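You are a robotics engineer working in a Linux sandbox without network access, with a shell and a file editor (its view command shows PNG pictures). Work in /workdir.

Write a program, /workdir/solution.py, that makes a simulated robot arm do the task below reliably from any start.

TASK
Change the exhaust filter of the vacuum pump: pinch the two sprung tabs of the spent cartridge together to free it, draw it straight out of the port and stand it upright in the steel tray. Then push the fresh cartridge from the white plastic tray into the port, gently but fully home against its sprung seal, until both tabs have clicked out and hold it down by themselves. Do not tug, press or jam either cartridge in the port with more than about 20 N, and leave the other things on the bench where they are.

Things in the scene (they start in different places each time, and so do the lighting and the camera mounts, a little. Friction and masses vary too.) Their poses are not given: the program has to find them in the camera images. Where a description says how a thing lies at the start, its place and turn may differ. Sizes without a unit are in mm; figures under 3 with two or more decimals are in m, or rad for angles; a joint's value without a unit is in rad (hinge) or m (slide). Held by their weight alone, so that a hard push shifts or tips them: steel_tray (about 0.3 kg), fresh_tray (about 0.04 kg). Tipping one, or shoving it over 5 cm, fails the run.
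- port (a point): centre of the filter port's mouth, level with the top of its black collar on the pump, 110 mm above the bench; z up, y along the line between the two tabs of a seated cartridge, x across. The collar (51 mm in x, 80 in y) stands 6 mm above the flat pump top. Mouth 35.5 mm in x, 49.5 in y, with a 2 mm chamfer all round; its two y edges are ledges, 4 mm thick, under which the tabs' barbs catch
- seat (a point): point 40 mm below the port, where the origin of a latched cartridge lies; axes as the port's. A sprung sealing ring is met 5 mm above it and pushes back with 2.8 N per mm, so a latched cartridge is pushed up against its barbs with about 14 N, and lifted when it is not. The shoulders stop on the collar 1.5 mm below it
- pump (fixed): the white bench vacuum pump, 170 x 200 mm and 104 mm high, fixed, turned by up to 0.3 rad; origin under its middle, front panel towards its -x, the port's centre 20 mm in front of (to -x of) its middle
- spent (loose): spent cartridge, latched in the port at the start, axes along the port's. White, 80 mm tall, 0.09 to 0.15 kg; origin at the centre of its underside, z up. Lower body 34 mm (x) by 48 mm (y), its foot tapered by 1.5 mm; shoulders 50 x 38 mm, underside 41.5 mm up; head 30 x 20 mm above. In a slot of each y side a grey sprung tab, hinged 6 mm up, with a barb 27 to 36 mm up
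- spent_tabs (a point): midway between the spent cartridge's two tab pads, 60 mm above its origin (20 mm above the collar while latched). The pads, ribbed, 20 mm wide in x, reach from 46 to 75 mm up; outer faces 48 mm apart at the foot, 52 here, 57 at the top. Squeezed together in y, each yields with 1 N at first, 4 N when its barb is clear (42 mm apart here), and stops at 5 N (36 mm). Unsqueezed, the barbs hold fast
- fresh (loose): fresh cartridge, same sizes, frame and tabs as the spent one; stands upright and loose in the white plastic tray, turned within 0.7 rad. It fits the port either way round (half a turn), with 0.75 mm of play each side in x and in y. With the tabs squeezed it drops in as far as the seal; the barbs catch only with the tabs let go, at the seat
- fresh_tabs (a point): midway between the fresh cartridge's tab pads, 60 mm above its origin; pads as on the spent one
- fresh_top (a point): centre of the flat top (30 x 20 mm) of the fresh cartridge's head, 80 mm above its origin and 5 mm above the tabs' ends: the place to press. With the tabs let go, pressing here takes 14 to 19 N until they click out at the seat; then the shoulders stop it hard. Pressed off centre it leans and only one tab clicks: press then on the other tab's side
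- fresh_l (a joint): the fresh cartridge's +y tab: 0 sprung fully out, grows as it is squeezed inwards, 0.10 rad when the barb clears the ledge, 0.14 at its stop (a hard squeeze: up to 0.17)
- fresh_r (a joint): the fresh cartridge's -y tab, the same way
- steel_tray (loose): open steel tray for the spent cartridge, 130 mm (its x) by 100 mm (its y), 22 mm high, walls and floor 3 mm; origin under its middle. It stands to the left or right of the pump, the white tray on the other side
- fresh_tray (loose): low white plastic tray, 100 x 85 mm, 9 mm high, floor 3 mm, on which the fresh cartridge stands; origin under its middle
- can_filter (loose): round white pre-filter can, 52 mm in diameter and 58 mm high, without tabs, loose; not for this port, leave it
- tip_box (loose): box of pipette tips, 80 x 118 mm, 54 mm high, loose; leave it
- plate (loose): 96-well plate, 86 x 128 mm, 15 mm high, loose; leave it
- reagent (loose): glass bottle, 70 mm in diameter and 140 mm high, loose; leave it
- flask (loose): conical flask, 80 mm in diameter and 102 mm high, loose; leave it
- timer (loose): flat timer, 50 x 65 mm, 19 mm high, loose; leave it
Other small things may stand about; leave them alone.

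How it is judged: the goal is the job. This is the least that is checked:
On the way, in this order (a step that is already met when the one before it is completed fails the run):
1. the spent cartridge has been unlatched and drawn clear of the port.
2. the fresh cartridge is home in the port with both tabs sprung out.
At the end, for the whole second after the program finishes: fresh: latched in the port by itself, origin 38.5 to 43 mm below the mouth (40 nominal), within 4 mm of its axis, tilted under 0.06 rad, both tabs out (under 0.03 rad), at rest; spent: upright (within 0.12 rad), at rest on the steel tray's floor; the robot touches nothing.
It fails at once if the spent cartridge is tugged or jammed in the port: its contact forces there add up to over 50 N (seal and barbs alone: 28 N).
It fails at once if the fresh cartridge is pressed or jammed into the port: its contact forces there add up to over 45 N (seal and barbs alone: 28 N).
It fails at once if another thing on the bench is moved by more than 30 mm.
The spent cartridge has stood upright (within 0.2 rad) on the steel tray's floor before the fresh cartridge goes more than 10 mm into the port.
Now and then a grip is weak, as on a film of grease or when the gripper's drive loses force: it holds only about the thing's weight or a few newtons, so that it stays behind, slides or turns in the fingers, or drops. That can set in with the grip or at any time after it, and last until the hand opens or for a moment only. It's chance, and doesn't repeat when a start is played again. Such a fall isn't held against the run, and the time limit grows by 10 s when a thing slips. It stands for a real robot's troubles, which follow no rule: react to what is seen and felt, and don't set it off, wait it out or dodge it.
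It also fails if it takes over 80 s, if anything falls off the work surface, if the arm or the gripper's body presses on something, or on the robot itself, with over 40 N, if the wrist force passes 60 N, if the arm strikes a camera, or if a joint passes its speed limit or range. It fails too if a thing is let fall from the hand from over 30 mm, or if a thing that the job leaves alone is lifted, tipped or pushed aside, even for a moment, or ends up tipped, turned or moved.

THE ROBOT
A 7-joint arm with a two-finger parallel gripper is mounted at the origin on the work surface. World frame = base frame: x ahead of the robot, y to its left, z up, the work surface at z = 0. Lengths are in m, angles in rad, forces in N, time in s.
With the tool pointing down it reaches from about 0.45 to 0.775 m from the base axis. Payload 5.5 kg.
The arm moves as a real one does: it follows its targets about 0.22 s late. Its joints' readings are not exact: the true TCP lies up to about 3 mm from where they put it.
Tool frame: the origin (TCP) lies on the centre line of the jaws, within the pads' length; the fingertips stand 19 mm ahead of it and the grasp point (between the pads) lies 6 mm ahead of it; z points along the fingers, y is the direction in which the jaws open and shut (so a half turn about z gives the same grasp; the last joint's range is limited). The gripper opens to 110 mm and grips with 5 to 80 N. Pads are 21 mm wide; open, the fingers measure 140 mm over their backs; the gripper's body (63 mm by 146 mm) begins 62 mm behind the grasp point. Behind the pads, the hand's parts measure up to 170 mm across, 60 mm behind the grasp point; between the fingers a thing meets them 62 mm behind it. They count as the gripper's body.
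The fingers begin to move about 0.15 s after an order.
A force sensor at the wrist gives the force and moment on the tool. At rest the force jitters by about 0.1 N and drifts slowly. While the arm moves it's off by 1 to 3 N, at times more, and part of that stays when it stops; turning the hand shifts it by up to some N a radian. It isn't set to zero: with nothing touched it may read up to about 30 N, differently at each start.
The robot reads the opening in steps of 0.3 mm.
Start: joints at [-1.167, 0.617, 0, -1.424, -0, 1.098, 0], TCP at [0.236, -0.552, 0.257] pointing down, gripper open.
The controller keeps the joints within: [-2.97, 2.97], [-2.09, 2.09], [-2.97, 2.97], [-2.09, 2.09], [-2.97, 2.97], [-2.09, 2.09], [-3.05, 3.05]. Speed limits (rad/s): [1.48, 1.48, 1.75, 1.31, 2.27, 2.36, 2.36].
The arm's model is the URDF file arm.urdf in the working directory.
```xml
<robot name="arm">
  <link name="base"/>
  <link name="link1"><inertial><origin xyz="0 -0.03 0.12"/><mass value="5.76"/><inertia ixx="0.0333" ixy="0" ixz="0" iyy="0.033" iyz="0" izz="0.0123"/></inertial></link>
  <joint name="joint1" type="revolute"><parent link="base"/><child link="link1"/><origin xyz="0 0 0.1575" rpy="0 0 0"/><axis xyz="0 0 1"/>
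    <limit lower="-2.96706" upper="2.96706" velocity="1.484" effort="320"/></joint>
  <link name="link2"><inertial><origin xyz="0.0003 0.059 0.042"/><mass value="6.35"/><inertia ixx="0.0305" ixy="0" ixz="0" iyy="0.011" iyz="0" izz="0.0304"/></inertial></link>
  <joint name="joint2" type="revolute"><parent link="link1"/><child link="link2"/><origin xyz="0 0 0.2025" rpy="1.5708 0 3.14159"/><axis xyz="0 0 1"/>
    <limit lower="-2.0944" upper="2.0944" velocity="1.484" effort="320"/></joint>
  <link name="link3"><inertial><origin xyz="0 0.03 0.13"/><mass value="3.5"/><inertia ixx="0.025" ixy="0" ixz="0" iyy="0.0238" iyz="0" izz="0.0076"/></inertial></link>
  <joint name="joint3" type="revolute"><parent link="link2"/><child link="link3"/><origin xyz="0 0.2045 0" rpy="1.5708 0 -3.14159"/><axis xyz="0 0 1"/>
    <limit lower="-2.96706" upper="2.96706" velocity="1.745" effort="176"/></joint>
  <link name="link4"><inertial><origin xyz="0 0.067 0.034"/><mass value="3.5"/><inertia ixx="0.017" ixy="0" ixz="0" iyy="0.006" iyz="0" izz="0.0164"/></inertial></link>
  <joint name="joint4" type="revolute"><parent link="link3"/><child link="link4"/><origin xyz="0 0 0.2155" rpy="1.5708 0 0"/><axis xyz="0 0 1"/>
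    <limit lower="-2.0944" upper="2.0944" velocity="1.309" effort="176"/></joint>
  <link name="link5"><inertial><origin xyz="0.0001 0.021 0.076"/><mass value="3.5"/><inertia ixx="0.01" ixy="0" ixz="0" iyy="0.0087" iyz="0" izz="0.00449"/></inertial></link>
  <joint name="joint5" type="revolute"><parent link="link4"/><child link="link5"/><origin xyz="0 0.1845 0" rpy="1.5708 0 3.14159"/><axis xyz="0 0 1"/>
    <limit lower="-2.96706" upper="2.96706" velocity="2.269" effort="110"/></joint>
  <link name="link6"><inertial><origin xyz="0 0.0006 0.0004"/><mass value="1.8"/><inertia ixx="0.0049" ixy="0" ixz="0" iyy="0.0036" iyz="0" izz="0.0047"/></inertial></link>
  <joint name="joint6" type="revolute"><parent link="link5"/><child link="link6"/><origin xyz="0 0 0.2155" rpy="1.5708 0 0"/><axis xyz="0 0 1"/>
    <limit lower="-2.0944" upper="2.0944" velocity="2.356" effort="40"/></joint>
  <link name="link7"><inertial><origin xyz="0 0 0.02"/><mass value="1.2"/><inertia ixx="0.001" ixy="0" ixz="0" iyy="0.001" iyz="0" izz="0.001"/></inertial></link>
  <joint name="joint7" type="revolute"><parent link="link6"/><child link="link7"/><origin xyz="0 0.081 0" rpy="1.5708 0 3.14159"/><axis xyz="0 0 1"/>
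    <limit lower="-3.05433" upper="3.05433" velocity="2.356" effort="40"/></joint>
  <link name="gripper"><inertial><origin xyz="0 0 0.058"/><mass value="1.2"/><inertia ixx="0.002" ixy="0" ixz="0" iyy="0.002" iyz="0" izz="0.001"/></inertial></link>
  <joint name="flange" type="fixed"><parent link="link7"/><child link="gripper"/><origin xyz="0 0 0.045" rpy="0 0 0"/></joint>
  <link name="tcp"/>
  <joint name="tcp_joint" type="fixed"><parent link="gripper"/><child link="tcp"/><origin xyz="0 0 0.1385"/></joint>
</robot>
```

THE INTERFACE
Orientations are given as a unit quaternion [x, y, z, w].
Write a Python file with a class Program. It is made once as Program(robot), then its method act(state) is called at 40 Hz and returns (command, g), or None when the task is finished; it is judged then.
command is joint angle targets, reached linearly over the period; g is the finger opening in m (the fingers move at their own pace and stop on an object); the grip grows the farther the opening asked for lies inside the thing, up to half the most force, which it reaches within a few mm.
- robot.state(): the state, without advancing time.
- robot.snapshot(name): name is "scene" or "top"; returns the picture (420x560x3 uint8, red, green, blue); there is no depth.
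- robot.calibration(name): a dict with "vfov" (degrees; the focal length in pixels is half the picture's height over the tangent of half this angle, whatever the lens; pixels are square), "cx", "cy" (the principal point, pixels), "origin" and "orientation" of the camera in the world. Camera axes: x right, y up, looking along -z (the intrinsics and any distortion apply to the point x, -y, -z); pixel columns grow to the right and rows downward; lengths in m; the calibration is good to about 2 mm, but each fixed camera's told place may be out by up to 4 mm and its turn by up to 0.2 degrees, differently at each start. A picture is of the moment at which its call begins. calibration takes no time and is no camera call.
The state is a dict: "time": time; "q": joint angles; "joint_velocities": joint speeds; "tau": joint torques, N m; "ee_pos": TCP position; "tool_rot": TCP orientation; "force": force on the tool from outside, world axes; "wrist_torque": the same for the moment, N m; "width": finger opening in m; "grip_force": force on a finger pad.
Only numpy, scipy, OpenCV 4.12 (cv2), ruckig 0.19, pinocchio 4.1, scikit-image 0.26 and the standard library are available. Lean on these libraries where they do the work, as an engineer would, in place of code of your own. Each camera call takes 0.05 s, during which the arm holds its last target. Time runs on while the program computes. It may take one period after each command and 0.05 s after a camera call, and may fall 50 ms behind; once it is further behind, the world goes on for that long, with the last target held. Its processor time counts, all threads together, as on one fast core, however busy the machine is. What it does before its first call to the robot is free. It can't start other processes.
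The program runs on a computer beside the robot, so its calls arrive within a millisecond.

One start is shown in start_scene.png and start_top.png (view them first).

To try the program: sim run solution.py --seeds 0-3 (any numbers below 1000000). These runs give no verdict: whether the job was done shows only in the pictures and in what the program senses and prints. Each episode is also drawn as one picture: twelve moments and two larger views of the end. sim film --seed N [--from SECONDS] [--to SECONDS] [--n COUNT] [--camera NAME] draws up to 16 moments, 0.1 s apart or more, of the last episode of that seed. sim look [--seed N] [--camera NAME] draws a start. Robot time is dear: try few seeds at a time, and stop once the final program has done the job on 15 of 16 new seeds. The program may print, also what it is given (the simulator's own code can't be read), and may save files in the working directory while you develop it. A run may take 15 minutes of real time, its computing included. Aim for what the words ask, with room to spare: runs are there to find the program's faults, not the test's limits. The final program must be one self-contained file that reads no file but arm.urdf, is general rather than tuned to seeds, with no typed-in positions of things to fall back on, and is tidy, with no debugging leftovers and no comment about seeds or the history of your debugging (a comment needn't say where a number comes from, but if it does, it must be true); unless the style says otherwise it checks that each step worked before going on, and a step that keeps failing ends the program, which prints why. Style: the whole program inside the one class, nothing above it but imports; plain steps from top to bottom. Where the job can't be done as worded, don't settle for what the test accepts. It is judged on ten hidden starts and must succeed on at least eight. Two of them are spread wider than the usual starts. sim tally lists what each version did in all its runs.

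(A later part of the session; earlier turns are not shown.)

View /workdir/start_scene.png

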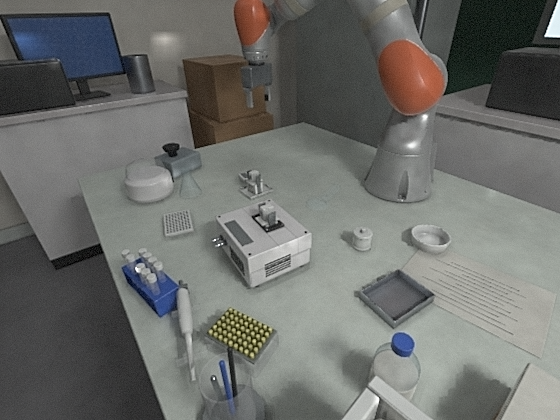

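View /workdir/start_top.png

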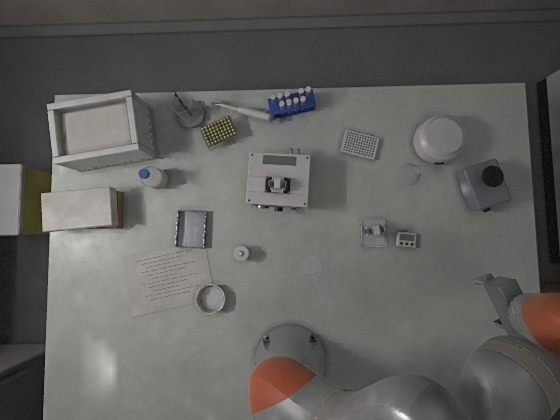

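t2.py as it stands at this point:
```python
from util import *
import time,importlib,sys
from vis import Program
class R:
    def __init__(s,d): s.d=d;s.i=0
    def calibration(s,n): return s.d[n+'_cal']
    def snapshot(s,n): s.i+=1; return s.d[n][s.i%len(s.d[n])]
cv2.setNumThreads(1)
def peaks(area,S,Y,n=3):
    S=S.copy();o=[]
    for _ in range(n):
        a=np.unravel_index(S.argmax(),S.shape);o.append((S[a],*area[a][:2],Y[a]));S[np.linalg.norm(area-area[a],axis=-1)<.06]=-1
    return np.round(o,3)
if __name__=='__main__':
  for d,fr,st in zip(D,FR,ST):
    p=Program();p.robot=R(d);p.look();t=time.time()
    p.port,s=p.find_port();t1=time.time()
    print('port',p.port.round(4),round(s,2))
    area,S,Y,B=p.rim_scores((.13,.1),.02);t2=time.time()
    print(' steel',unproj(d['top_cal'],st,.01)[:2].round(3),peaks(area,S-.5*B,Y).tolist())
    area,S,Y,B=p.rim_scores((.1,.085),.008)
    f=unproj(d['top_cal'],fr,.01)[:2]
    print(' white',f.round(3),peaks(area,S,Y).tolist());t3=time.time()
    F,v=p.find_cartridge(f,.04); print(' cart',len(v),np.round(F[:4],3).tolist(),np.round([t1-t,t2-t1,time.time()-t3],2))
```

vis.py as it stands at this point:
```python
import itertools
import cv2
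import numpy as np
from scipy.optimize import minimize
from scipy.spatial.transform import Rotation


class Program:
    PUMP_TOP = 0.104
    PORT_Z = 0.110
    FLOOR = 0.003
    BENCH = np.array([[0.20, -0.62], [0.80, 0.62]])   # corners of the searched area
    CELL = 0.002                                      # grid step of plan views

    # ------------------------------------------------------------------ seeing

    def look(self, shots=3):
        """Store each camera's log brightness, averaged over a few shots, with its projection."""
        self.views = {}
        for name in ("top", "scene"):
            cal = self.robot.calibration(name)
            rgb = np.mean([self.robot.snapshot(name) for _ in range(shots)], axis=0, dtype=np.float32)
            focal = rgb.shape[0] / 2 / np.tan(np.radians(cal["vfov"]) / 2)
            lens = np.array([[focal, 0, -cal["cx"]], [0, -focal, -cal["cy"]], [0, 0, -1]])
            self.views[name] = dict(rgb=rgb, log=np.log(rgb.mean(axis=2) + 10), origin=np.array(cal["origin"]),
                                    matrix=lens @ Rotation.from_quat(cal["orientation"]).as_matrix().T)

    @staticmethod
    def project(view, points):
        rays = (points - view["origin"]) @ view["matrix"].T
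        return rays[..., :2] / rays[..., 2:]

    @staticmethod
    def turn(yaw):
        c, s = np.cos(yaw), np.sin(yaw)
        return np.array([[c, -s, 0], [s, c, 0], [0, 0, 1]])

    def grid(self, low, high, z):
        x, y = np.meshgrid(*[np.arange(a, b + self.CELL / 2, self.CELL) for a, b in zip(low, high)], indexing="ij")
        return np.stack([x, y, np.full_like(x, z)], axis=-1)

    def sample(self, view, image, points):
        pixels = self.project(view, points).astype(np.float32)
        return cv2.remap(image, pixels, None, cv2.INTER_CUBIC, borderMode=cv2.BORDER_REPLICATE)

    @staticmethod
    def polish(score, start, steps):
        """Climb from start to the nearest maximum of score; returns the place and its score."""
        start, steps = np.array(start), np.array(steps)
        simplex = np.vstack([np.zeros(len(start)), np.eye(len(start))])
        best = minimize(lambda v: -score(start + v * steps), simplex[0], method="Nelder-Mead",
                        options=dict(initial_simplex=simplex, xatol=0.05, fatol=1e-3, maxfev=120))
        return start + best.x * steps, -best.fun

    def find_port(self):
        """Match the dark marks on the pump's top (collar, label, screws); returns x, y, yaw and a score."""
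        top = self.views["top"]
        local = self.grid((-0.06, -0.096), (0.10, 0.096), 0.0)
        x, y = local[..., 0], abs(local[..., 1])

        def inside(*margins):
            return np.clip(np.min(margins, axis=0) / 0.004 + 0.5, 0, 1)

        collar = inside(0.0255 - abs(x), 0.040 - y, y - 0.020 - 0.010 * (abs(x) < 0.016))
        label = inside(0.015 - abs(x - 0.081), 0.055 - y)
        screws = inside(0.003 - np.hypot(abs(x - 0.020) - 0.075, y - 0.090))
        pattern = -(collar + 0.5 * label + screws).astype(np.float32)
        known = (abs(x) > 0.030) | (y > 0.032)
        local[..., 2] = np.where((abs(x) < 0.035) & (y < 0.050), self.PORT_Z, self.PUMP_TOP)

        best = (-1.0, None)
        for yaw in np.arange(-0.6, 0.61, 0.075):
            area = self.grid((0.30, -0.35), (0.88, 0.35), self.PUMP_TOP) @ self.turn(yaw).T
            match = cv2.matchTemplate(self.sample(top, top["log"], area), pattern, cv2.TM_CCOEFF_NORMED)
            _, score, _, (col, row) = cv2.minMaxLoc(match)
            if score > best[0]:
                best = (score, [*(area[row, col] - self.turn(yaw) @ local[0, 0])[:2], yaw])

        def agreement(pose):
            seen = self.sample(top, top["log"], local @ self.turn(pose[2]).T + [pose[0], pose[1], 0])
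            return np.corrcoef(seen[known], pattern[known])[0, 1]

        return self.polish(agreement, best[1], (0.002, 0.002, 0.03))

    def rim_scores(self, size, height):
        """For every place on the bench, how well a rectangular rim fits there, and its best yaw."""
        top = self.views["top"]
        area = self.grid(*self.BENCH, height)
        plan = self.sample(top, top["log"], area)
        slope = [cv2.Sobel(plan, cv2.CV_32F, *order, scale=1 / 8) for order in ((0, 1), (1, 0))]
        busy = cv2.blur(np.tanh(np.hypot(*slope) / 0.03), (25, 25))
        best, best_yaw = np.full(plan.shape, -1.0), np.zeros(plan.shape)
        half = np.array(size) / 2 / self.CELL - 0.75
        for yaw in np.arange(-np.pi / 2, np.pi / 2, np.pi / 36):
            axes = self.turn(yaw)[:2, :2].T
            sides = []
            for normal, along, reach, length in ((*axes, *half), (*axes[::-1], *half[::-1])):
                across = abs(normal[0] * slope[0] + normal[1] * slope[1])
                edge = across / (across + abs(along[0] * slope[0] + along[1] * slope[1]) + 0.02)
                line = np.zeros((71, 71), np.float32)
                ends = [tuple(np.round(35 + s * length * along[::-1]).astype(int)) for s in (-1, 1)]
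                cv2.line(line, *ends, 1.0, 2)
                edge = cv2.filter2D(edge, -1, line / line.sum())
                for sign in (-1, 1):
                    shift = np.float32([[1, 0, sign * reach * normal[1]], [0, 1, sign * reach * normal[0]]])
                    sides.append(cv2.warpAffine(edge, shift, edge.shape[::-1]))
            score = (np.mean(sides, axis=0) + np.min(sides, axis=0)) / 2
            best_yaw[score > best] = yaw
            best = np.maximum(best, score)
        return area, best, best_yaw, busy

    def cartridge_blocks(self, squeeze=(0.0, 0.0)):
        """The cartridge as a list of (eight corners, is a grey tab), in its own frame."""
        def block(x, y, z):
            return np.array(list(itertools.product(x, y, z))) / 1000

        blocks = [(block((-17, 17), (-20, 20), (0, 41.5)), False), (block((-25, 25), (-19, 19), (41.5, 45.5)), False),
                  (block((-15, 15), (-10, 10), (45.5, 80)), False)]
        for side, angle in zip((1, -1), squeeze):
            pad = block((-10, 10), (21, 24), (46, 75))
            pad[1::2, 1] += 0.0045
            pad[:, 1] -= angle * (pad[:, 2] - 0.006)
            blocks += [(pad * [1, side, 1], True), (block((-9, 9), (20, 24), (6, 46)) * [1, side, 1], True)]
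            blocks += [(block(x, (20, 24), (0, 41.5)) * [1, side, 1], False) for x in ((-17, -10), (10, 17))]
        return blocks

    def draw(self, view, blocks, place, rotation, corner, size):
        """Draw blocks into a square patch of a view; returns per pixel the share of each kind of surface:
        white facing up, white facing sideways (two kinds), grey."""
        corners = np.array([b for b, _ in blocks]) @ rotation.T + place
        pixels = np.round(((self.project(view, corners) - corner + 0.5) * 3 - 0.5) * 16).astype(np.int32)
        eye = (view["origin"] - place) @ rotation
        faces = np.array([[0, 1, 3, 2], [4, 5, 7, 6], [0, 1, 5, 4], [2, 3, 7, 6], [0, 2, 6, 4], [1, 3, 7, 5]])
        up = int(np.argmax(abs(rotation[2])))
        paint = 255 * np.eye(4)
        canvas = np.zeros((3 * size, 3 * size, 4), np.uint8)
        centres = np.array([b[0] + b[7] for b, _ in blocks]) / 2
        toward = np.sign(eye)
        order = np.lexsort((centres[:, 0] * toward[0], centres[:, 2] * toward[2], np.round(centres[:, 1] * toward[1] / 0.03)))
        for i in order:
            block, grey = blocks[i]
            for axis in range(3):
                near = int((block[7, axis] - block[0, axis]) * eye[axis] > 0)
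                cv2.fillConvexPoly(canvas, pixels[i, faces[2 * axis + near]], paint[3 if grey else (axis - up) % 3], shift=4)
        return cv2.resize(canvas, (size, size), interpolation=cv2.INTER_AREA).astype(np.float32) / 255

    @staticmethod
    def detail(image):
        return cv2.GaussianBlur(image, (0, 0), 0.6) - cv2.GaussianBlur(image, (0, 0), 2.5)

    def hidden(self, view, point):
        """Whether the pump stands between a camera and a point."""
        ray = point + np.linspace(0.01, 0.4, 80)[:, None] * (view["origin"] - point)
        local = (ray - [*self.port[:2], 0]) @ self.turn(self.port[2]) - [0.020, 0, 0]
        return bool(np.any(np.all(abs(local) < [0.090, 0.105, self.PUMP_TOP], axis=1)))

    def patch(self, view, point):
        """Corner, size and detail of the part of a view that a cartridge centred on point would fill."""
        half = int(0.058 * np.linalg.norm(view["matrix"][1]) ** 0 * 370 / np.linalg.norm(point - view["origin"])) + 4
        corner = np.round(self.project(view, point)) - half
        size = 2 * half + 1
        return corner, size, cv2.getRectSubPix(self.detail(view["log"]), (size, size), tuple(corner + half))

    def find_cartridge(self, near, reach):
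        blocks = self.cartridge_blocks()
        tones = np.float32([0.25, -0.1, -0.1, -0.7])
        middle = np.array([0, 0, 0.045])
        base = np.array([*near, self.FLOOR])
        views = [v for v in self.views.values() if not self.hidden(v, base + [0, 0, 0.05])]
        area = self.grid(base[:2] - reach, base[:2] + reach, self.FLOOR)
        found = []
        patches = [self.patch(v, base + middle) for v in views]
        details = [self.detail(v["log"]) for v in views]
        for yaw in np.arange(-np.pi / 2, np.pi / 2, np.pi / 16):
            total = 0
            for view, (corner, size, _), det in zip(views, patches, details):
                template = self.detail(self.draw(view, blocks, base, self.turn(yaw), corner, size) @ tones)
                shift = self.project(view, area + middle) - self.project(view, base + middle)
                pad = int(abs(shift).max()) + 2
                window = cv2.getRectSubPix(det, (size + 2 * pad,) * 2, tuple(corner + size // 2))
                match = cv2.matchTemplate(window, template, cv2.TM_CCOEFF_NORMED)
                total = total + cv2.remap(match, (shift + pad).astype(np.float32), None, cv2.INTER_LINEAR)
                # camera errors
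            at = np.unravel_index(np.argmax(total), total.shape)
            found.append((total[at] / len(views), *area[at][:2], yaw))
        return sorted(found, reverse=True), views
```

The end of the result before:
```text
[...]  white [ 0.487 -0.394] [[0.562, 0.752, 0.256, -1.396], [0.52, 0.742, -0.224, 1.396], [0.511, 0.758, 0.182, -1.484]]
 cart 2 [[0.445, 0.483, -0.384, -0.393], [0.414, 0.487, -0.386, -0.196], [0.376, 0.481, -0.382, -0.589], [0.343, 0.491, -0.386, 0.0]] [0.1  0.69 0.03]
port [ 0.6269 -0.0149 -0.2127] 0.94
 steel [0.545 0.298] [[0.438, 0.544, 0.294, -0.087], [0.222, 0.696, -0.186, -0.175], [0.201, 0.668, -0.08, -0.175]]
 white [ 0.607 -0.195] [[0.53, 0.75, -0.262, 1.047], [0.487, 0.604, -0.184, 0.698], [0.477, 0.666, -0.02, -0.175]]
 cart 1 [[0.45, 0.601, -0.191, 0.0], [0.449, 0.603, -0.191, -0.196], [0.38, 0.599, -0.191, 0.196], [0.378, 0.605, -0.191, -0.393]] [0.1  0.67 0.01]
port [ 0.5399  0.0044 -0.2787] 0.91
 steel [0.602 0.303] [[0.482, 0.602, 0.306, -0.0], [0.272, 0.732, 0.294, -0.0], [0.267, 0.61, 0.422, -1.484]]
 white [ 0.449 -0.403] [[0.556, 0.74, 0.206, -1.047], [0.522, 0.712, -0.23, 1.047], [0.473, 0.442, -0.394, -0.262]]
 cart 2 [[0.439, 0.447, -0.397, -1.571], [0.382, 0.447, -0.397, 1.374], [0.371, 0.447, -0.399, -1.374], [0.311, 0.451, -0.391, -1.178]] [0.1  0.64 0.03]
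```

```bash
cd /workdir; cat > t3.py <<'E'
from t2 import *
out=[];T={0:[],1:[]}
for d,fr in zip(D,FR):
    p=Program();p.robot=R(d);p.look();p.port,s=p.find_port()
    f=unproj(d['top_cal'],fr,.01)[:2]
    F,views=p.find_cartridge(f,.04)
    bl=p.cartridge_blocks()
    for k,v in enumerate(p.views.values()):
        corner,size,seen=p.patch(v,np.array([*F[0][1:3],.045]))
        def fit(q):
            L=p.draw(v,bl,np.array([q[0],q[1],.003]),p.turn(q[2]),corner,size)
            w=cv2.GaussianBlur(L.sum(2),(0,0),1.2).ravel()**.5
            A=p.detail(L).reshape(-1,4)*w[:,None];b=seen.ravel()*w
            c=np.linalg.solve(A.T@A+.01*np.eye(4),A.T@b)
            return 1-((A@c-b)**2).sum()/(b@b),c,L
        q,s=p.polish(lambda q:fit(q)[0],F[0][1:],(.002,.002,.1))
        s,c,L=fit(q);print(k,q.round(4),round(s,2),c.round(2))
        im=cv2.getRectSubPix(v['log'],(size,size),tuple(corner+size//2));m=np.median(im)
        for x in (im-m,L@c): out.append(cv2.resize(np.exp(x).astype(np.float32)*170,(220,220),interpolation=cv2.INTER_CUBIC))
cv2.imwrite('a.png',np.clip(grid(out,8),0,255).astype(np.uint8))
E
python t3.py
```

View /workdir/a.png

```text
0 [ 0.4038 -0.3768  0.0527] 0.69 [ 0.09  0.   -0.06 -0.48]
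1 [ 0.4111 -0.3758  0.0079] 0.52 [-0.01  0.02 -0.04 -0.51]
0 [ 0.4806  0.375  -0.0273] 0.47 [ 0.   -0.33 -0.46 -0.55]
1 [ 0.4693  0.3735 -0.1204] 0.25 [-0.02 -0.26  0.   -0.37]
0 [ 0.5622  0.368  -0.095 ] 0.48 [ 0.13 -0.02 -0.2  -0.45]
1 [ 0.558   0.3722 -0.1273] 0.28 [ 0.12 -0.2   0.02 -0.47]
0 [ 0.595   0.2009 -0.2482] 0.47 [-0.02 -0.07 -0.48 -0.51]
1 [ 0.5959  0.2092 -0.2429] 0.41 [ 0.12 -0.32 -0.03 -0.43]
0 [ 0.4292 -0.1896 -1.5599] 0.61 [-0.07  0.   -0.3  -0.58]
1 [ 0.4296 -0.1918 -1.6841] 0.67 [ 0.16  0.26 -0.38 -0.57]
0 [ 0.5144  0.285  -1.1081] 0.44 [-0.   -0.25 -0.36 -0.46]
1 [ 0.5175  0.2882 -1.1816] 0.64 [ 0.03 -0.3  -0.11 -0.64]
0 [0.5341 0.3205 0.8263] 0.37 [ 0.04 -0.15 -0.4  -0.36]
1 [0.5358 0.325  0.9382] 0.39 [-0.05 -0.3  -0.28 -0.52]
0 [0.4603 0.3245 0.1217] 0.38 [ 0.08  0.34 -0.38 -0.48]
1 [0.4638 0.3297 0.0631] 0.27 [ 0.06 -0.24  0.02 -0.33]
0 [ 0.4985  0.2261 -1.4245] 0.35 [-0.15  0.19 -0.65 -0.44]
1 [ 0.4958  0.2226 -1.2582] 0.56 [ 0.18 -0.04 -0.02 -0.44]
0 [ 0.484  -0.3815 -0.2744] 0.24 [ 0.06 -0.16 -0.23 -0.22]
1 [ 0.4837 -0.3833 -0.411 ] 0.58 [ 0.03  0.    0.09 -0.39]
0 [ 0.6021 -0.19   -0.0612] 0.4 [ 0.23  0.08 -0.04 -0.24]
1 [ 0.6067 -0.1793 -0.4871] 0.35 [ 0.17 -0.39  0.01  0.12]
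0 [ 0.444  -0.3937 -1.5944] 0.4 [ 0.06 -0.07 -0.35 -0.38]
1 [ 0.4492 -0.3968 -1.594 ] 0.63 [ 0.09  0.1  -0.24 -0.63]
```

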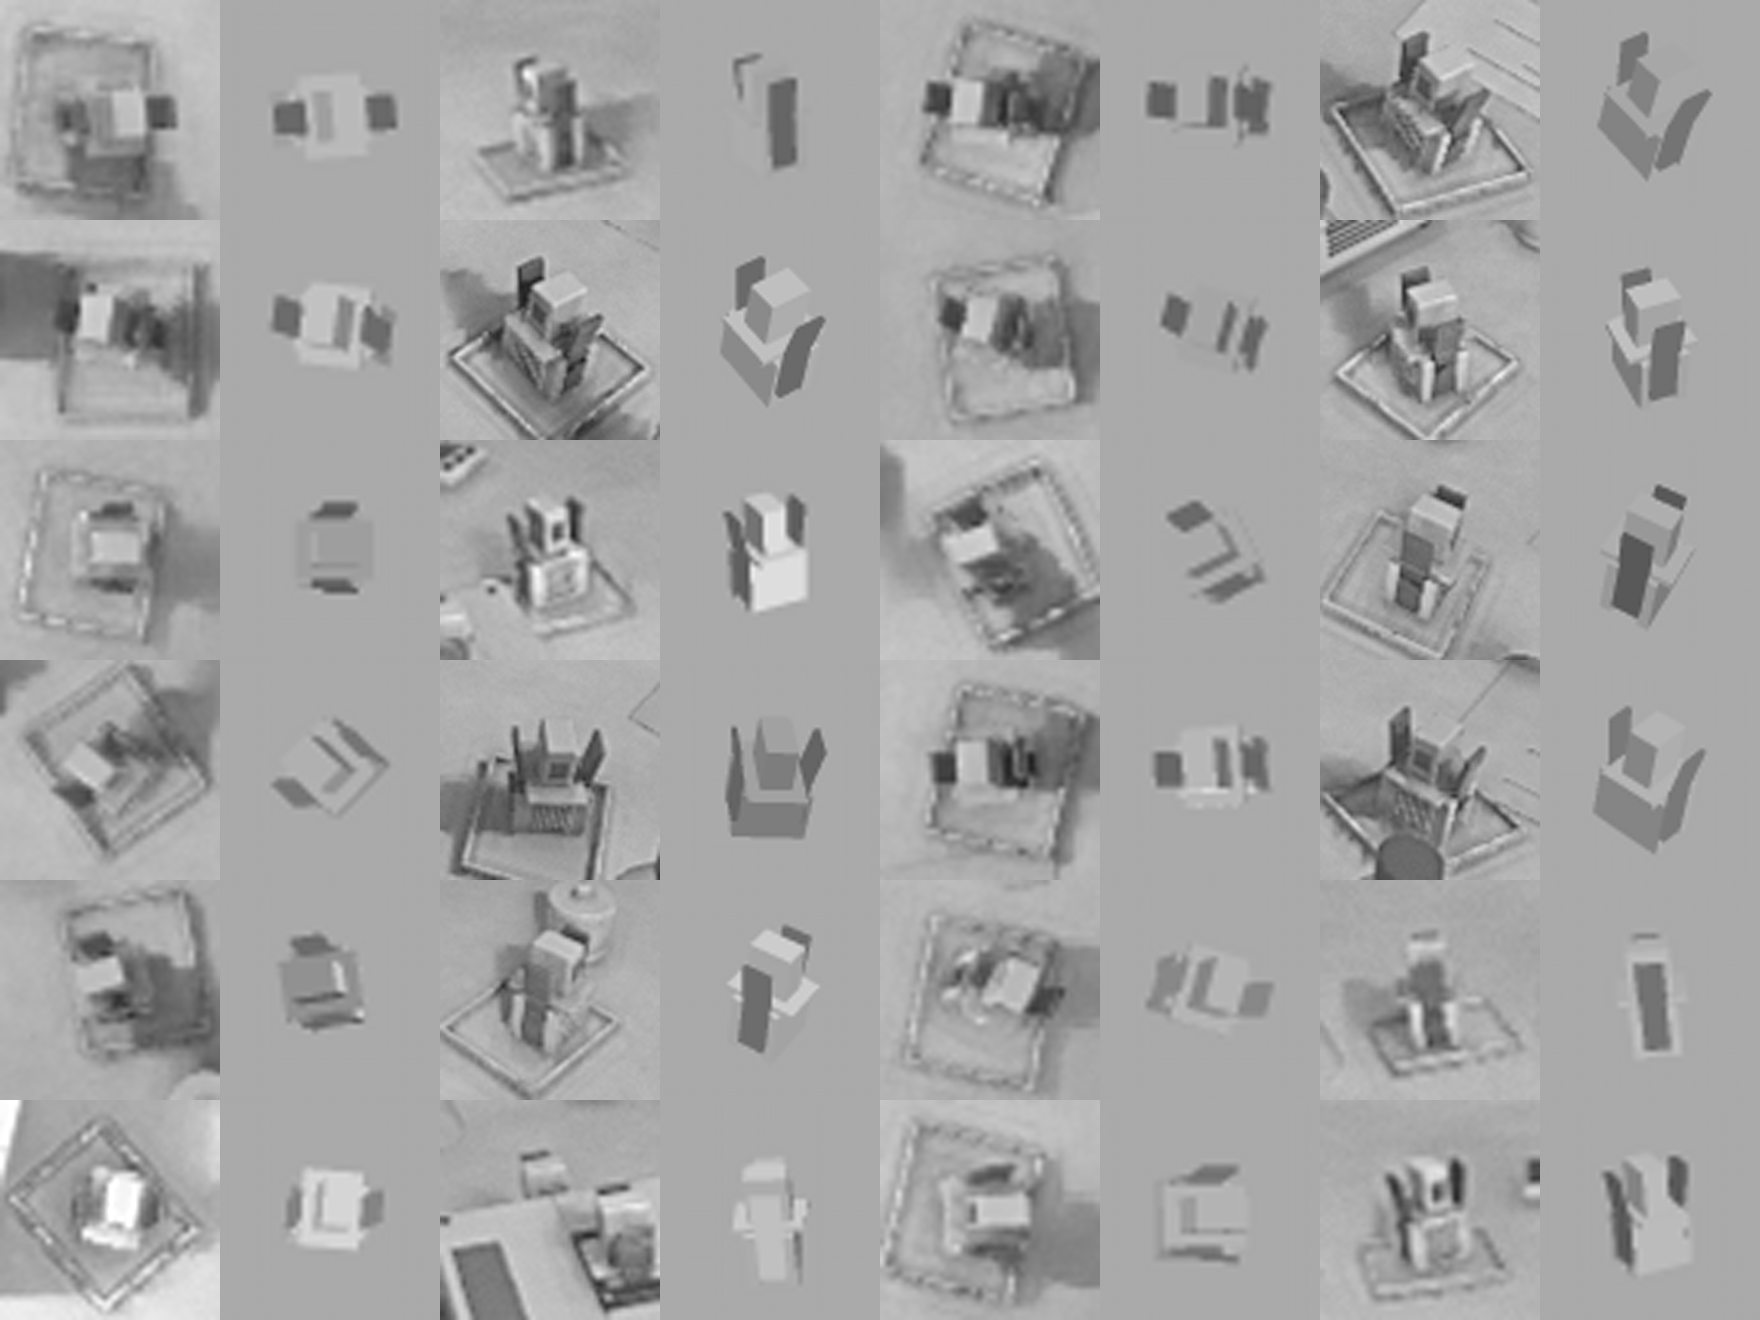

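```bash
cd /workdir; python - <<'E'
s=open('vis.py').read()
s=s[:s.index('    def cartridge_blocks')]+'''    def cartridge_faces(self, squeeze=(0.0, 0.0)):
        """The cartridge as blocks in its own frame: their corners, and the kind of surface on their x, y and z faces
        (1 top of the head, 2 other white tops, 3 and 4 white sides, 5 grey)."""
        def block(x, y, z):
            return np.array(list(itertools.product(x, y, z))) / 1000

        white, grey = (3, 4, 2), (5, 5, 5)
        blocks = [(block((-17, 17), (-20, 20), (0, 41.5)), white), (block((-25, 25), (-19, 19), (41.5, 45.5)), white),
                  (block((-15, 15), (-10, 10), (45.5, 80)), (3, 4, 1))]
        for side, angle in zip((1, -1), squeeze):
            pad = block((-10, 10), (21, 24), (46, 75))
            pad[1::2, 1] += 0.0045
            pad[:, 1] -= angle * (pad[:, 2] - 0.006)
            parts = [(pad, grey), (block((-8, 8), (20, 24), (6, 46)), grey),
                     (block((-17, -9), (20, 24), (0, 41.5)), white), (block((9, 17), (20, 24), (0, 41.5)), white)]
            blocks += [(corners * [1, side, 1], kinds) for corners, kinds in parts]
            blocks.append((block((15 * side, 15.2 * side), (-6, 6), (56, 72)), grey))
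        return np.array([corners for corners, _ in blocks]), [kinds for _, kinds in blocks]

    def draw(self, view, model, place, rotation, corner, size):
        """Draw a block model into a square patch of a view; returns each pixel's share of the five kinds of surface."""
        blocks, kinds = model
        pixels = self.project(view, blocks @ rotation.T + place) - corner
        pixels = np.round((3 * pixels + 1) * 16).astype(np.int32)
        eye = (view["origin"] - place) @ rotation
        faces = np.array([[0, 1, 3, 2], [4, 5, 7, 6], [0, 1, 5, 4], [2, 3, 7, 6], [0, 2, 6, 4], [1, 3, 7, 5]])
        near = (blocks[:, 7] - blocks[:, 0]) * eye > 0
        depth = blocks.mean(axis=1) * np.sign(eye)
        canvas = np.zeros((3 * size, 3 * size), np.uint8)
        for i in np.lexsort((depth[:, 0], np.round(depth[:, 2] / 0.028), np.round(depth[:, 1] / 0.03))):
            for axis in range(3):
                cv2.fillConvexPoly(canvas, pixels[i, faces[2 * axis + near[i, axis]]], kinds[i][axis], shift=4)
        shares = [cv2.resize(cv2.compare(canvas, kind, cv2.CMP_EQ), (size, size), interpolation=cv2.INTER_AREA)
                  for kind in range(1, 6)]
        return np.dstack(shares).astype(np.float32) / 255

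    @staticmethod
    def detail(image):
        return cv2.GaussianBlur(image, (0, 0), 0.7) - cv2.GaussianBlur(image, (0, 0), 2.5)

    def hidden(self, view, point):
        """Whether the pump stands between a camera and a point."""
        ray = point + np.linspace(0.01, 0.4, 80)[:, None] * (view["origin"] - point)
        local = (ray - [*self.port[:2], 0]) @ self.turn(self.port[2]) - [0.020, 0, 0]
        return bool(np.any(np.all(abs(local) < [0.090, 0.105, self.PUMP_TOP], axis=1)))

    def patch(self, view, point):
        """Corner and size of the square that a cartridge centred on point fills in a view."""
        half = int(19 / np.linalg.norm(point - view["origin"])) + 3
        return np.round(self.project(view, point)) - half, 2 * half + 1

    def likeness(self, view, model, place, rotation, corner, size):
        """The share of a patch's detail that the model explains, with its surfaces' tones fitted to the light."""
        shares = self.draw(view, model, place, rotation, corner, size)
        weight = np.sqrt(cv2.GaussianBlur(shares.sum(axis=2), (0, 0), 1.5)).ravel()
        drawn = self.detail(shares).reshape(-1, 5) * weight[:, None]
        seen = cv2.getRectSubPix(view["detail"], (size, size), tuple(corner + size // 2)).ravel() * weight
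        usual = drawn @ self.TONES
        gain = max(usual @ seen, 0) / (usual @ usual)
        rest = seen - gain * usual
        rest = rest - drawn @ np.linalg.solve(drawn.T @ drawn + 0.5 * np.eye(5), drawn.T @ rest)
        return 1 - rest @ rest / (seen @ seen + 1e-9)

    def find_cartridge(self, near, reach):
        """Fit an upright cartridge within reach of a place on the bench; returns x, y, yaw and a score."""
        model, middle = self.cartridge_faces(), np.array([0, 0, 0.045])
        base = np.array([*near, self.FLOOR])
        views = [view for view in self.views.values() if not self.hidden(view, base + middle)] or [self.views["top"]]
        area = self.grid(base[:2] - reach, base[:2] + reach, self.FLOOR)
        guesses = []
        for yaw in np.arange(-np.pi / 2, np.pi / 2, np.pi / 16):
            total = 0
            for view in views:
                corner, size = self.patch(view, base + middle)
                template = self.detail(self.draw(view, model, base, self.turn(yaw), corner, size) @ self.TONES)
                shift = self.project(view, area + middle) - self.project(view, base + middle)
                pad = int(abs(shift).max()) + 3
                window = cv2.getRectSubPix(view["detail"], (size + 2 * pad,) * 2, tuple(corner + size // 2))
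                match = cv2.matchTemplate(window, template, cv2.TM_CCOEFF_NORMED)
                if view is not views[0]:
                    match = cv2.dilate(match, np.ones((3, 3)))   # the cameras may disagree by a pixel or two
                total = total + cv2.remap(match, (shift + pad).astype(np.float32), None, cv2.INTER_LINEAR)
            at = np.unravel_index(np.argmax(total), total.shape)
            guesses.append((total[at] / len(views), *area[at][:2], yaw))
        guess = max(guesses)
        patches = [self.patch(view, middle + [*guess[1:3], self.FLOOR]) for view in views]

        def agreement(p):
            place, rotation = np.array([p[0], p[1], self.FLOOR]), self.turn(p[2])
            shifts = (np.zeros(2), p[3:])
            return np.mean([self.likeness(view, model, place, rotation, corner, size) if view is views[0] else
                            self.likeness(view, model, place + [*p[3:], 0], rotation, corner, size)
                            for view, (corner, size) in zip(views, patches)])

        pose, score = self.polish(agreement, (*guess[1:], 0, 0), (0.002, 0.002, 0.1, 0.003, 0.003))
        return pose, score, guess[0], len(views)
'''
s=s.replace('''    CELL =''','''    TONES = np.float32([0.2, -0.05, -0.2, -0.25, -0.55])
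    CELL =''').replace('''.as_matrix().T)
''','''.as_matrix().T)
            self.views[name]["detail"] = self.detail(self.views[name]["log"])
''')
open('vis.py','w').write(s)
E
cat > t3.py <<'E'
from t2 import *
out=[]
for d,fr in zip(D,FR):
    p=Program();p.robot=R(d);p.look();p.port,s=p.find_port()
    area,S,Y,B=p.rim_scores((.1,.085),.008)
    S[np.linalg.norm(area[...,:2]-p.port[:2],axis=-1)<.14]=0
    print(unproj(d['top_cal'],fr,.01)[:2].round(3))
    res=[]
    for c in peaks(area,S,Y,6):
        t=time.time();r=p.find_cartridge(c[1:3],.03);res.append(r)
        print('  ',c,r[0].round(4),np.round(r[1:],2),round(time.time()-t,2))
    q=max(res,key=lambda r:r[1])[0]
    for k,v in enumerate(p.views.values()):
        corner,size=p.patch(v,np.array([*q[:2],.045]))
        L=p.draw(v,p.cartridge_faces(),np.array([*(q[:2]+k*q[3:]),.003]),p.turn(q[2]),corner,size)
        im=cv2.getRectSubPix(v['log'],(size,size),tuple(corner+size//2));m=np.median(im)
        for x in (im-m,L@p.TONES): out.append(cv2.resize(np.exp(x).astype(np.float32)*170,(220,220),interpolation=cv2.INTER_CUBIC))
cv2.imwrite('a.png',np.clip(grid(out,8),0,255).astype(np.uint8))
E
python t3.py
```

View /workdir/a.png

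```text
[ 0.401 -0.381]
   [ 0.533  0.558  0.35  -0.   ] [ 5.9190e-01  3.6670e-01 -1.3144e+00 -5.6000e-03 -1.1000e-03] [0.21 0.15 2.  ] 0.17
   [ 0.499  0.408 -0.368 -0.087] [ 0.4048 -0.3766  0.0488  0.0074 -0.003 ] [0.68 0.56 2.  ] 0.13
   [ 0.494  0.764 -0.214  0.873] [ 7.423e-01 -2.365e-01 -4.089e-01  1.300e-03  2.000e-04] [0.11 0.14 2.  ] 0.12
   [0.414 0.746 0.242 0.698] [ 0.7317  0.2124 -0.4834 -0.0031 -0.0014] [0.18 0.08 2.  ] 0.15
   [ 0.389  0.626 -0.538 -1.484] [ 6.588e-01 -5.308e-01  1.932e-01  4.000e-04 -1.600e-03] [0.2 0.2 2. ] 0.09
   [0.386 0.504 0.474 0.349] [ 5.103e-01  4.917e-01 -6.309e-01 -5.000e-04  4.000e-03] [0.18 0.15 2.  ] 0.16
[0.482 0.374]
   [ 0.518  0.748  0.29  -1.134] [7.452e-01 2.945e-01 3.328e-01 1.200e-03 1.000e-04] [0.07 0.11 2.  ] 0.13
   [ 0.496  0.482  0.372 -0.349] [ 0.4775  0.3761 -0.1951 -0.0092 -0.002 ] [0.45 0.41 2.  ] 0.16
   [ 0.46   0.408 -0.346 -0.349] [ 0.3763 -0.3138 -0.2109 -0.0012  0.0032] [0.14 0.15 2.  ] 0.12
   [0.426 0.692 0.366 0.436] [ 0.6956  0.366   0.8531 -0.0014  0.0068] [0.18 0.15 2.  ] 0.17
   [0.419 0.664 0.43  0.436] [ 0.6427  0.4156 -0.8494 -0.0017 -0.0054] [0.32 0.28 2.  ] 0.18
   [ 0.376  0.762  0.218 -1.134] [0.7839 0.2051 0.2363 0.0014 0.0011] [0.14 0.1  2.  ] 0.12
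[0.558 0.368]
   [ 0.514  0.756 -0.25   1.222] [ 0.731  -0.2795  0.6581  0.0038 -0.0078] [0.18 0.17 2.  ] 0.11
   [ 0.507  0.73   0.226 -0.873] [ 6.965e-01  2.433e-01 -9.349e-01  2.400e-03 -1.000e-04] [0.09 0.13 2.  ] 0.13
   [ 0.501  0.56   0.364 -0.   ] [ 0.5589  0.3673 -0.1457 -0.0008  0.0051] [0.38 0.41 2.  ] 0.18
   [ 0.45   0.508  0.546 -0.087] [4.878e-01 5.718e-01 1.368e+00 1.000e-03 3.100e-03] [0.18 0.21 2.  ] 0.14
   [ 0.439  0.588 -0.248 -0.175] [ 6.163e-01 -2.688e-01  5.784e-01  9.600e-03  4.000e-04] [0.24 0.13 2.  ] 0.11
   [ 0.423  0.736  0.156 -1.047] [ 0.7493  0.174  -0.9078 -0.0051  0.0051] [0.08 0.15 2.  ] 0.12
[0.593 0.2  ]
   [0.506 0.588 0.198 0.175] [ 0.5945  0.2025 -0.2363  0.0022  0.0063] [0.4  0.45 2.  ] 0.17
   [ 0.461  0.768 -0.246  0.873] [ 0.7384 -0.2596  0.2244  0.0058 -0.0114] [0.12 0.2  2.  ] 0.1
   [ 0.44   0.762  0.256 -1.134] [ 7.8600e-01  2.7980e-01 -1.2654e+00 -2.1000e-03 -2.0000e-04] [0.1  0.11 2.  ] 0.17
   [ 0.391  0.64   0.498 -1.396] [0.6305 0.4673 0.0709 0.0053 0.0023] [0.25 0.19 2.  ] 0.17
   [ 0.376  0.388 -0.232 -0.   ] [ 0.3568 -0.2599 -1.6774  0.0049  0.0031] [0.17 0.11 2.  ] 0.12
   [ 0.354  0.414 -0.448  0.175] [ 0.4156 -0.4502 -1.4202 -0.0058  0.0058] [0.18 0.16 2.  ] 0.12
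[ 0.43  -0.189]
   [ 0.509  0.758  0.272 -0.611] [ 7.757e-01  2.837e-01 -1.303e+00 -1.100e-03  2.600e-03] [0.13 0.14 2.  ] 0.14
   [ 0.497  0.734 -0.238  1.309] [ 0.7453 -0.2652 -0.3482  0.0066 -0.0043] [0.12 0.14 2.  ] 0.12
   [ 0.456  0.42  -0.182 -0.175] [ 4.2890e-01 -1.8710e-01 -1.5877e+00  2.6000e-03 -1.2000e-03] [0.52 0.58 2.  ] 0.11
   [ 0.414  0.536  0.194 -0.   ] [ 0.5211  0.2179 -0.4686 -0.0015  0.0134] [0.11 0.13 2.  ] 0.14
   [ 0.384  0.51   0.538 -0.   ] [ 4.8210e-01  5.7480e-01  1.4092e+00 -3.0000e-04 -4.0000e-03] [0.27 0.22 2.  ] 0.18
   [ 0.378  0.762  0.206 -0.785] [ 7.822e-01  2.279e-01 -5.700e-01 -2.000e-04  2.300e-03] [0.08 0.14 2.  ] 0.13
[0.516 0.275]
   [ 0.53   0.758 -0.29   1.309] [ 0.7618 -0.313  -0.4406  0.0036 -0.0078] [0.17 0.17 2.  ] 0.11
   [0.504 0.516 0.278 0.436] [ 5.1520e-01  2.8760e-01 -1.1777e+00  1.9000e-03  3.0000e-04] [0.69 0.61 2.  ] 0.16
   [ 0.478  0.742  0.244 -0.785] [ 7.388e-01  2.139e-01  7.609e-01 -2.300e-03  6.000e-04] [0.07 0.13 2.  ] 0.16
   [ 0.432  0.414 -0.154 -0.087] [ 0.4463 -0.1214 -0.3278 -0.0043  0.0148] [0.19 0.16 2.  ] 0.13
   [ 0.38   0.694  0.208 -1.047] [ 0.6984  0.1792 -0.0935  0.0033 -0.004 ] [0.11 0.1  2.  ] 0.14
   [ 0.378  0.618  0.436 -1.222] [ 0.6094  0.4184 -0.196   0.0011 -0.0044] [0.23 0.22 2.  ] 0.18
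[0.543 0.323]
   [ 0.53   0.748  0.256 -0.785] [ 0.7209  0.2603 -0.8007 -0.0038  0.0029] [0.08 0.15 2.  ] 0.15
   [0.485 0.538 0.322 0.611] [0.5339 0.3218 0.9061 0.0025 0.0035] [0.36 0.46 2.  ] 0.18
   [ 0.417  0.352 -0.314  0.262] [ 0.3247 -0.3489 -1.5092  0.0104  0.005 ] [0.25 0.13 2.  ] 0.11
   [0.38  0.616 0.398 0.698] [ 0.6381  0.3704 -0.8662 -0.0032 -0.0032] [0.16 0.16 2.  ] 0.15
   [ 0.355  0.768 -0.244 -0.873] [ 0.7684 -0.2638 -0.2202  0.0044 -0.0077] [0.14 0.18 2.  ] 0.11
   [ 0.355  0.588  0.47  -1.222] [ 0.5758  0.4433 -0.4698  0.0037 -0.0027] [0.21 0.19 2.  ] 0.19
[0.459 0.327]
   [ 0.531  0.744  0.266 -1.047] [ 0.7232  0.2688 -1.0406  0.0017  0.005 ] [0.07 0.1  2.  ] 0.16
   [ 0.49   0.74  -0.292  0.96 ] [ 7.1070e-01 -3.2530e-01 -1.7497e+00  1.7000e-03  5.0000e-03] [0.14 0.15 2.  ] 0.14
   [ 0.481  0.462  0.318 -0.175] [0.4611 0.3278 0.1099 0.0016 0.0016] [0.3  0.43 2.  ] 0.14
   [ 0.426  0.474 -0.4   -0.087] [ 0.5067 -0.4158 -1.9831 -0.0148  0.0071] [0.33 0.16 2.  ] 0.14
   [ 0.415  0.758  0.204 -1.134] [ 7.475e-01  1.794e-01  3.840e-01  3.500e-03 -3.000e-04] [0.14 0.11 2.  ] 0.14
   [0.381 0.542 0.544 0.087] [ 0.5376  0.5323 -0.0652  0.0018 -0.0021] [0.18 0.14 2.  ] 0.16
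[0.505 0.21 ]
   [ 0.519  0.724 -0.288  1.222] [ 0.7225 -0.3119 -0.4655  0.0072 -0.0106] [0.13 0.15 2.  ] 0.11
   [ 0.493  0.766  0.26  -0.96 ] [ 7.816e-01  2.859e-01 -9.702e-01  4.000e-03  9.000e-04] [0.11 0.14 2.  ] 0.19
   [0.48  0.506 0.21  0.175] [ 0.4994  0.2198 -1.2536 -0.0042  0.003 ] [0.64 0.49 2.  ] 0.16
   [ 0.461  0.43  -0.412 -0.087] [ 0.4512 -0.4079 -0.38    0.0042 -0.0033] [0.15 0.21 2.  ] 0.1
   [ 0.436  0.328 -0.376 -0.262] [ 0.3637 -0.3929  1.31    0.0056 -0.0027] [0.25 0.14 2.  ] 0.13
   [0.393 0.758 0.186 0.524] [ 7.887e-01  1.846e-01 -4.577e-01 -1.000e-04  2.400e-03] [0.07 0.11 2.  ] 0.14
[ 0.487 -0.394]
   [ 0.562  0.752  0.256 -1.396] [ 0.7312  0.2802 -1.3052  0.0035  0.0018] [0.11 0.14 2.  ] 0.15
   [ 0.52   0.742 -0.224  1.396] [ 0.7711 -0.1951  0.0124  0.0011  0.0015] [0.11 0.13 2.  ] 0.13
   [ 0.511  0.758  0.182 -1.484] [7.606e-01 1.588e-01 2.310e-02 2.000e-03 1.000e-04] [0.2  0.12 2.  ] 0.13
   [ 0.471  0.484 -0.394 -0.175] [ 0.4836 -0.392  -0.3716  0.0005  0.008 ] [0.55 0.46 2.  ] 0.13
   [ 0.41   0.524  0.298 -0.087] [ 0.5005  0.3149 -0.3507  0.0029  0.0069] [0.15 0.15 2.  ] 0.17
   [0.382 0.588 0.444 0.436] [ 0.5683  0.4313 -0.837  -0.002   0.0055] [0.37 0.25 2.  ] 0.16
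[ 0.607 -0.195]
   [ 0.53   0.75  -0.262  1.047] [ 0.7332 -0.2805 -0.4199  0.007  -0.0106] [0.21 0.15 2.  ] 0.11
   [ 0.487  0.604 -0.184  0.698] [ 0.6025 -0.1913 -0.0832  0.0007  0.0028] [0.37 0.4  1.  ] 0.06
   [0.472 0.76  0.25  0.785] [ 0.7909  0.2764 -0.8178  0.0012 -0.0018] [0.12 0.12 2.  ] 0.12
   [0.4   0.572 0.366 1.484] [ 5.6160e-01  3.8000e-01 -1.3527e+00  1.0000e-03  2.4000e-03] [0.21 0.19 2.  ] 0.15
   [0.395 0.52  0.3   1.484] [ 0.4979  0.3047  0.1359  0.016  -0.0019] [0.16 0.17 2.  ] 0.16
   [ 0.352  0.572  0.44  -1.484] [ 0.554   0.4216 -0.8082 -0.004   0.006 ] [0.33 0.24 2.  ] 0.17
[ 0.449 -0.403]
   [ 0.556  0.74   0.206 -1.047] [ 7.1750e-01  2.0870e-01 -1.0471e+00  1.9000e-03  7.0000e-04] [0.04 0.11 2.  ] 0.12
   [ 0.522  0.712 -0.23   1.047] [ 6.867e-01 -2.607e-01  4.452e-01  9.000e-04  5.000e-04] [0.09 0.16 2.  ] 0.09
   [ 0.473  0.442 -0.394 -0.262] [ 0.444  -0.3933 -1.5833  0.0048 -0.0038] [0.53 0.58 2.  ] 0.11
   [0.424 0.734 0.134 0.087] [ 7.661e-01  1.340e-01 -3.902e-01  6.000e-04 -7.000e-04] [0.09 0.12 2.  ] 0.12
   [ 0.381  0.598  0.296 -0.   ] [0.564  0.3039 0.022  0.0076 0.0084] [0.23 0.13 2.  ] 0.18
   [0.368 0.704 0.276 1.396] [ 0.6863  0.2886  1.51   -0.0052 -0.0039] [0.25 0.11 2.  ] 0.16
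```

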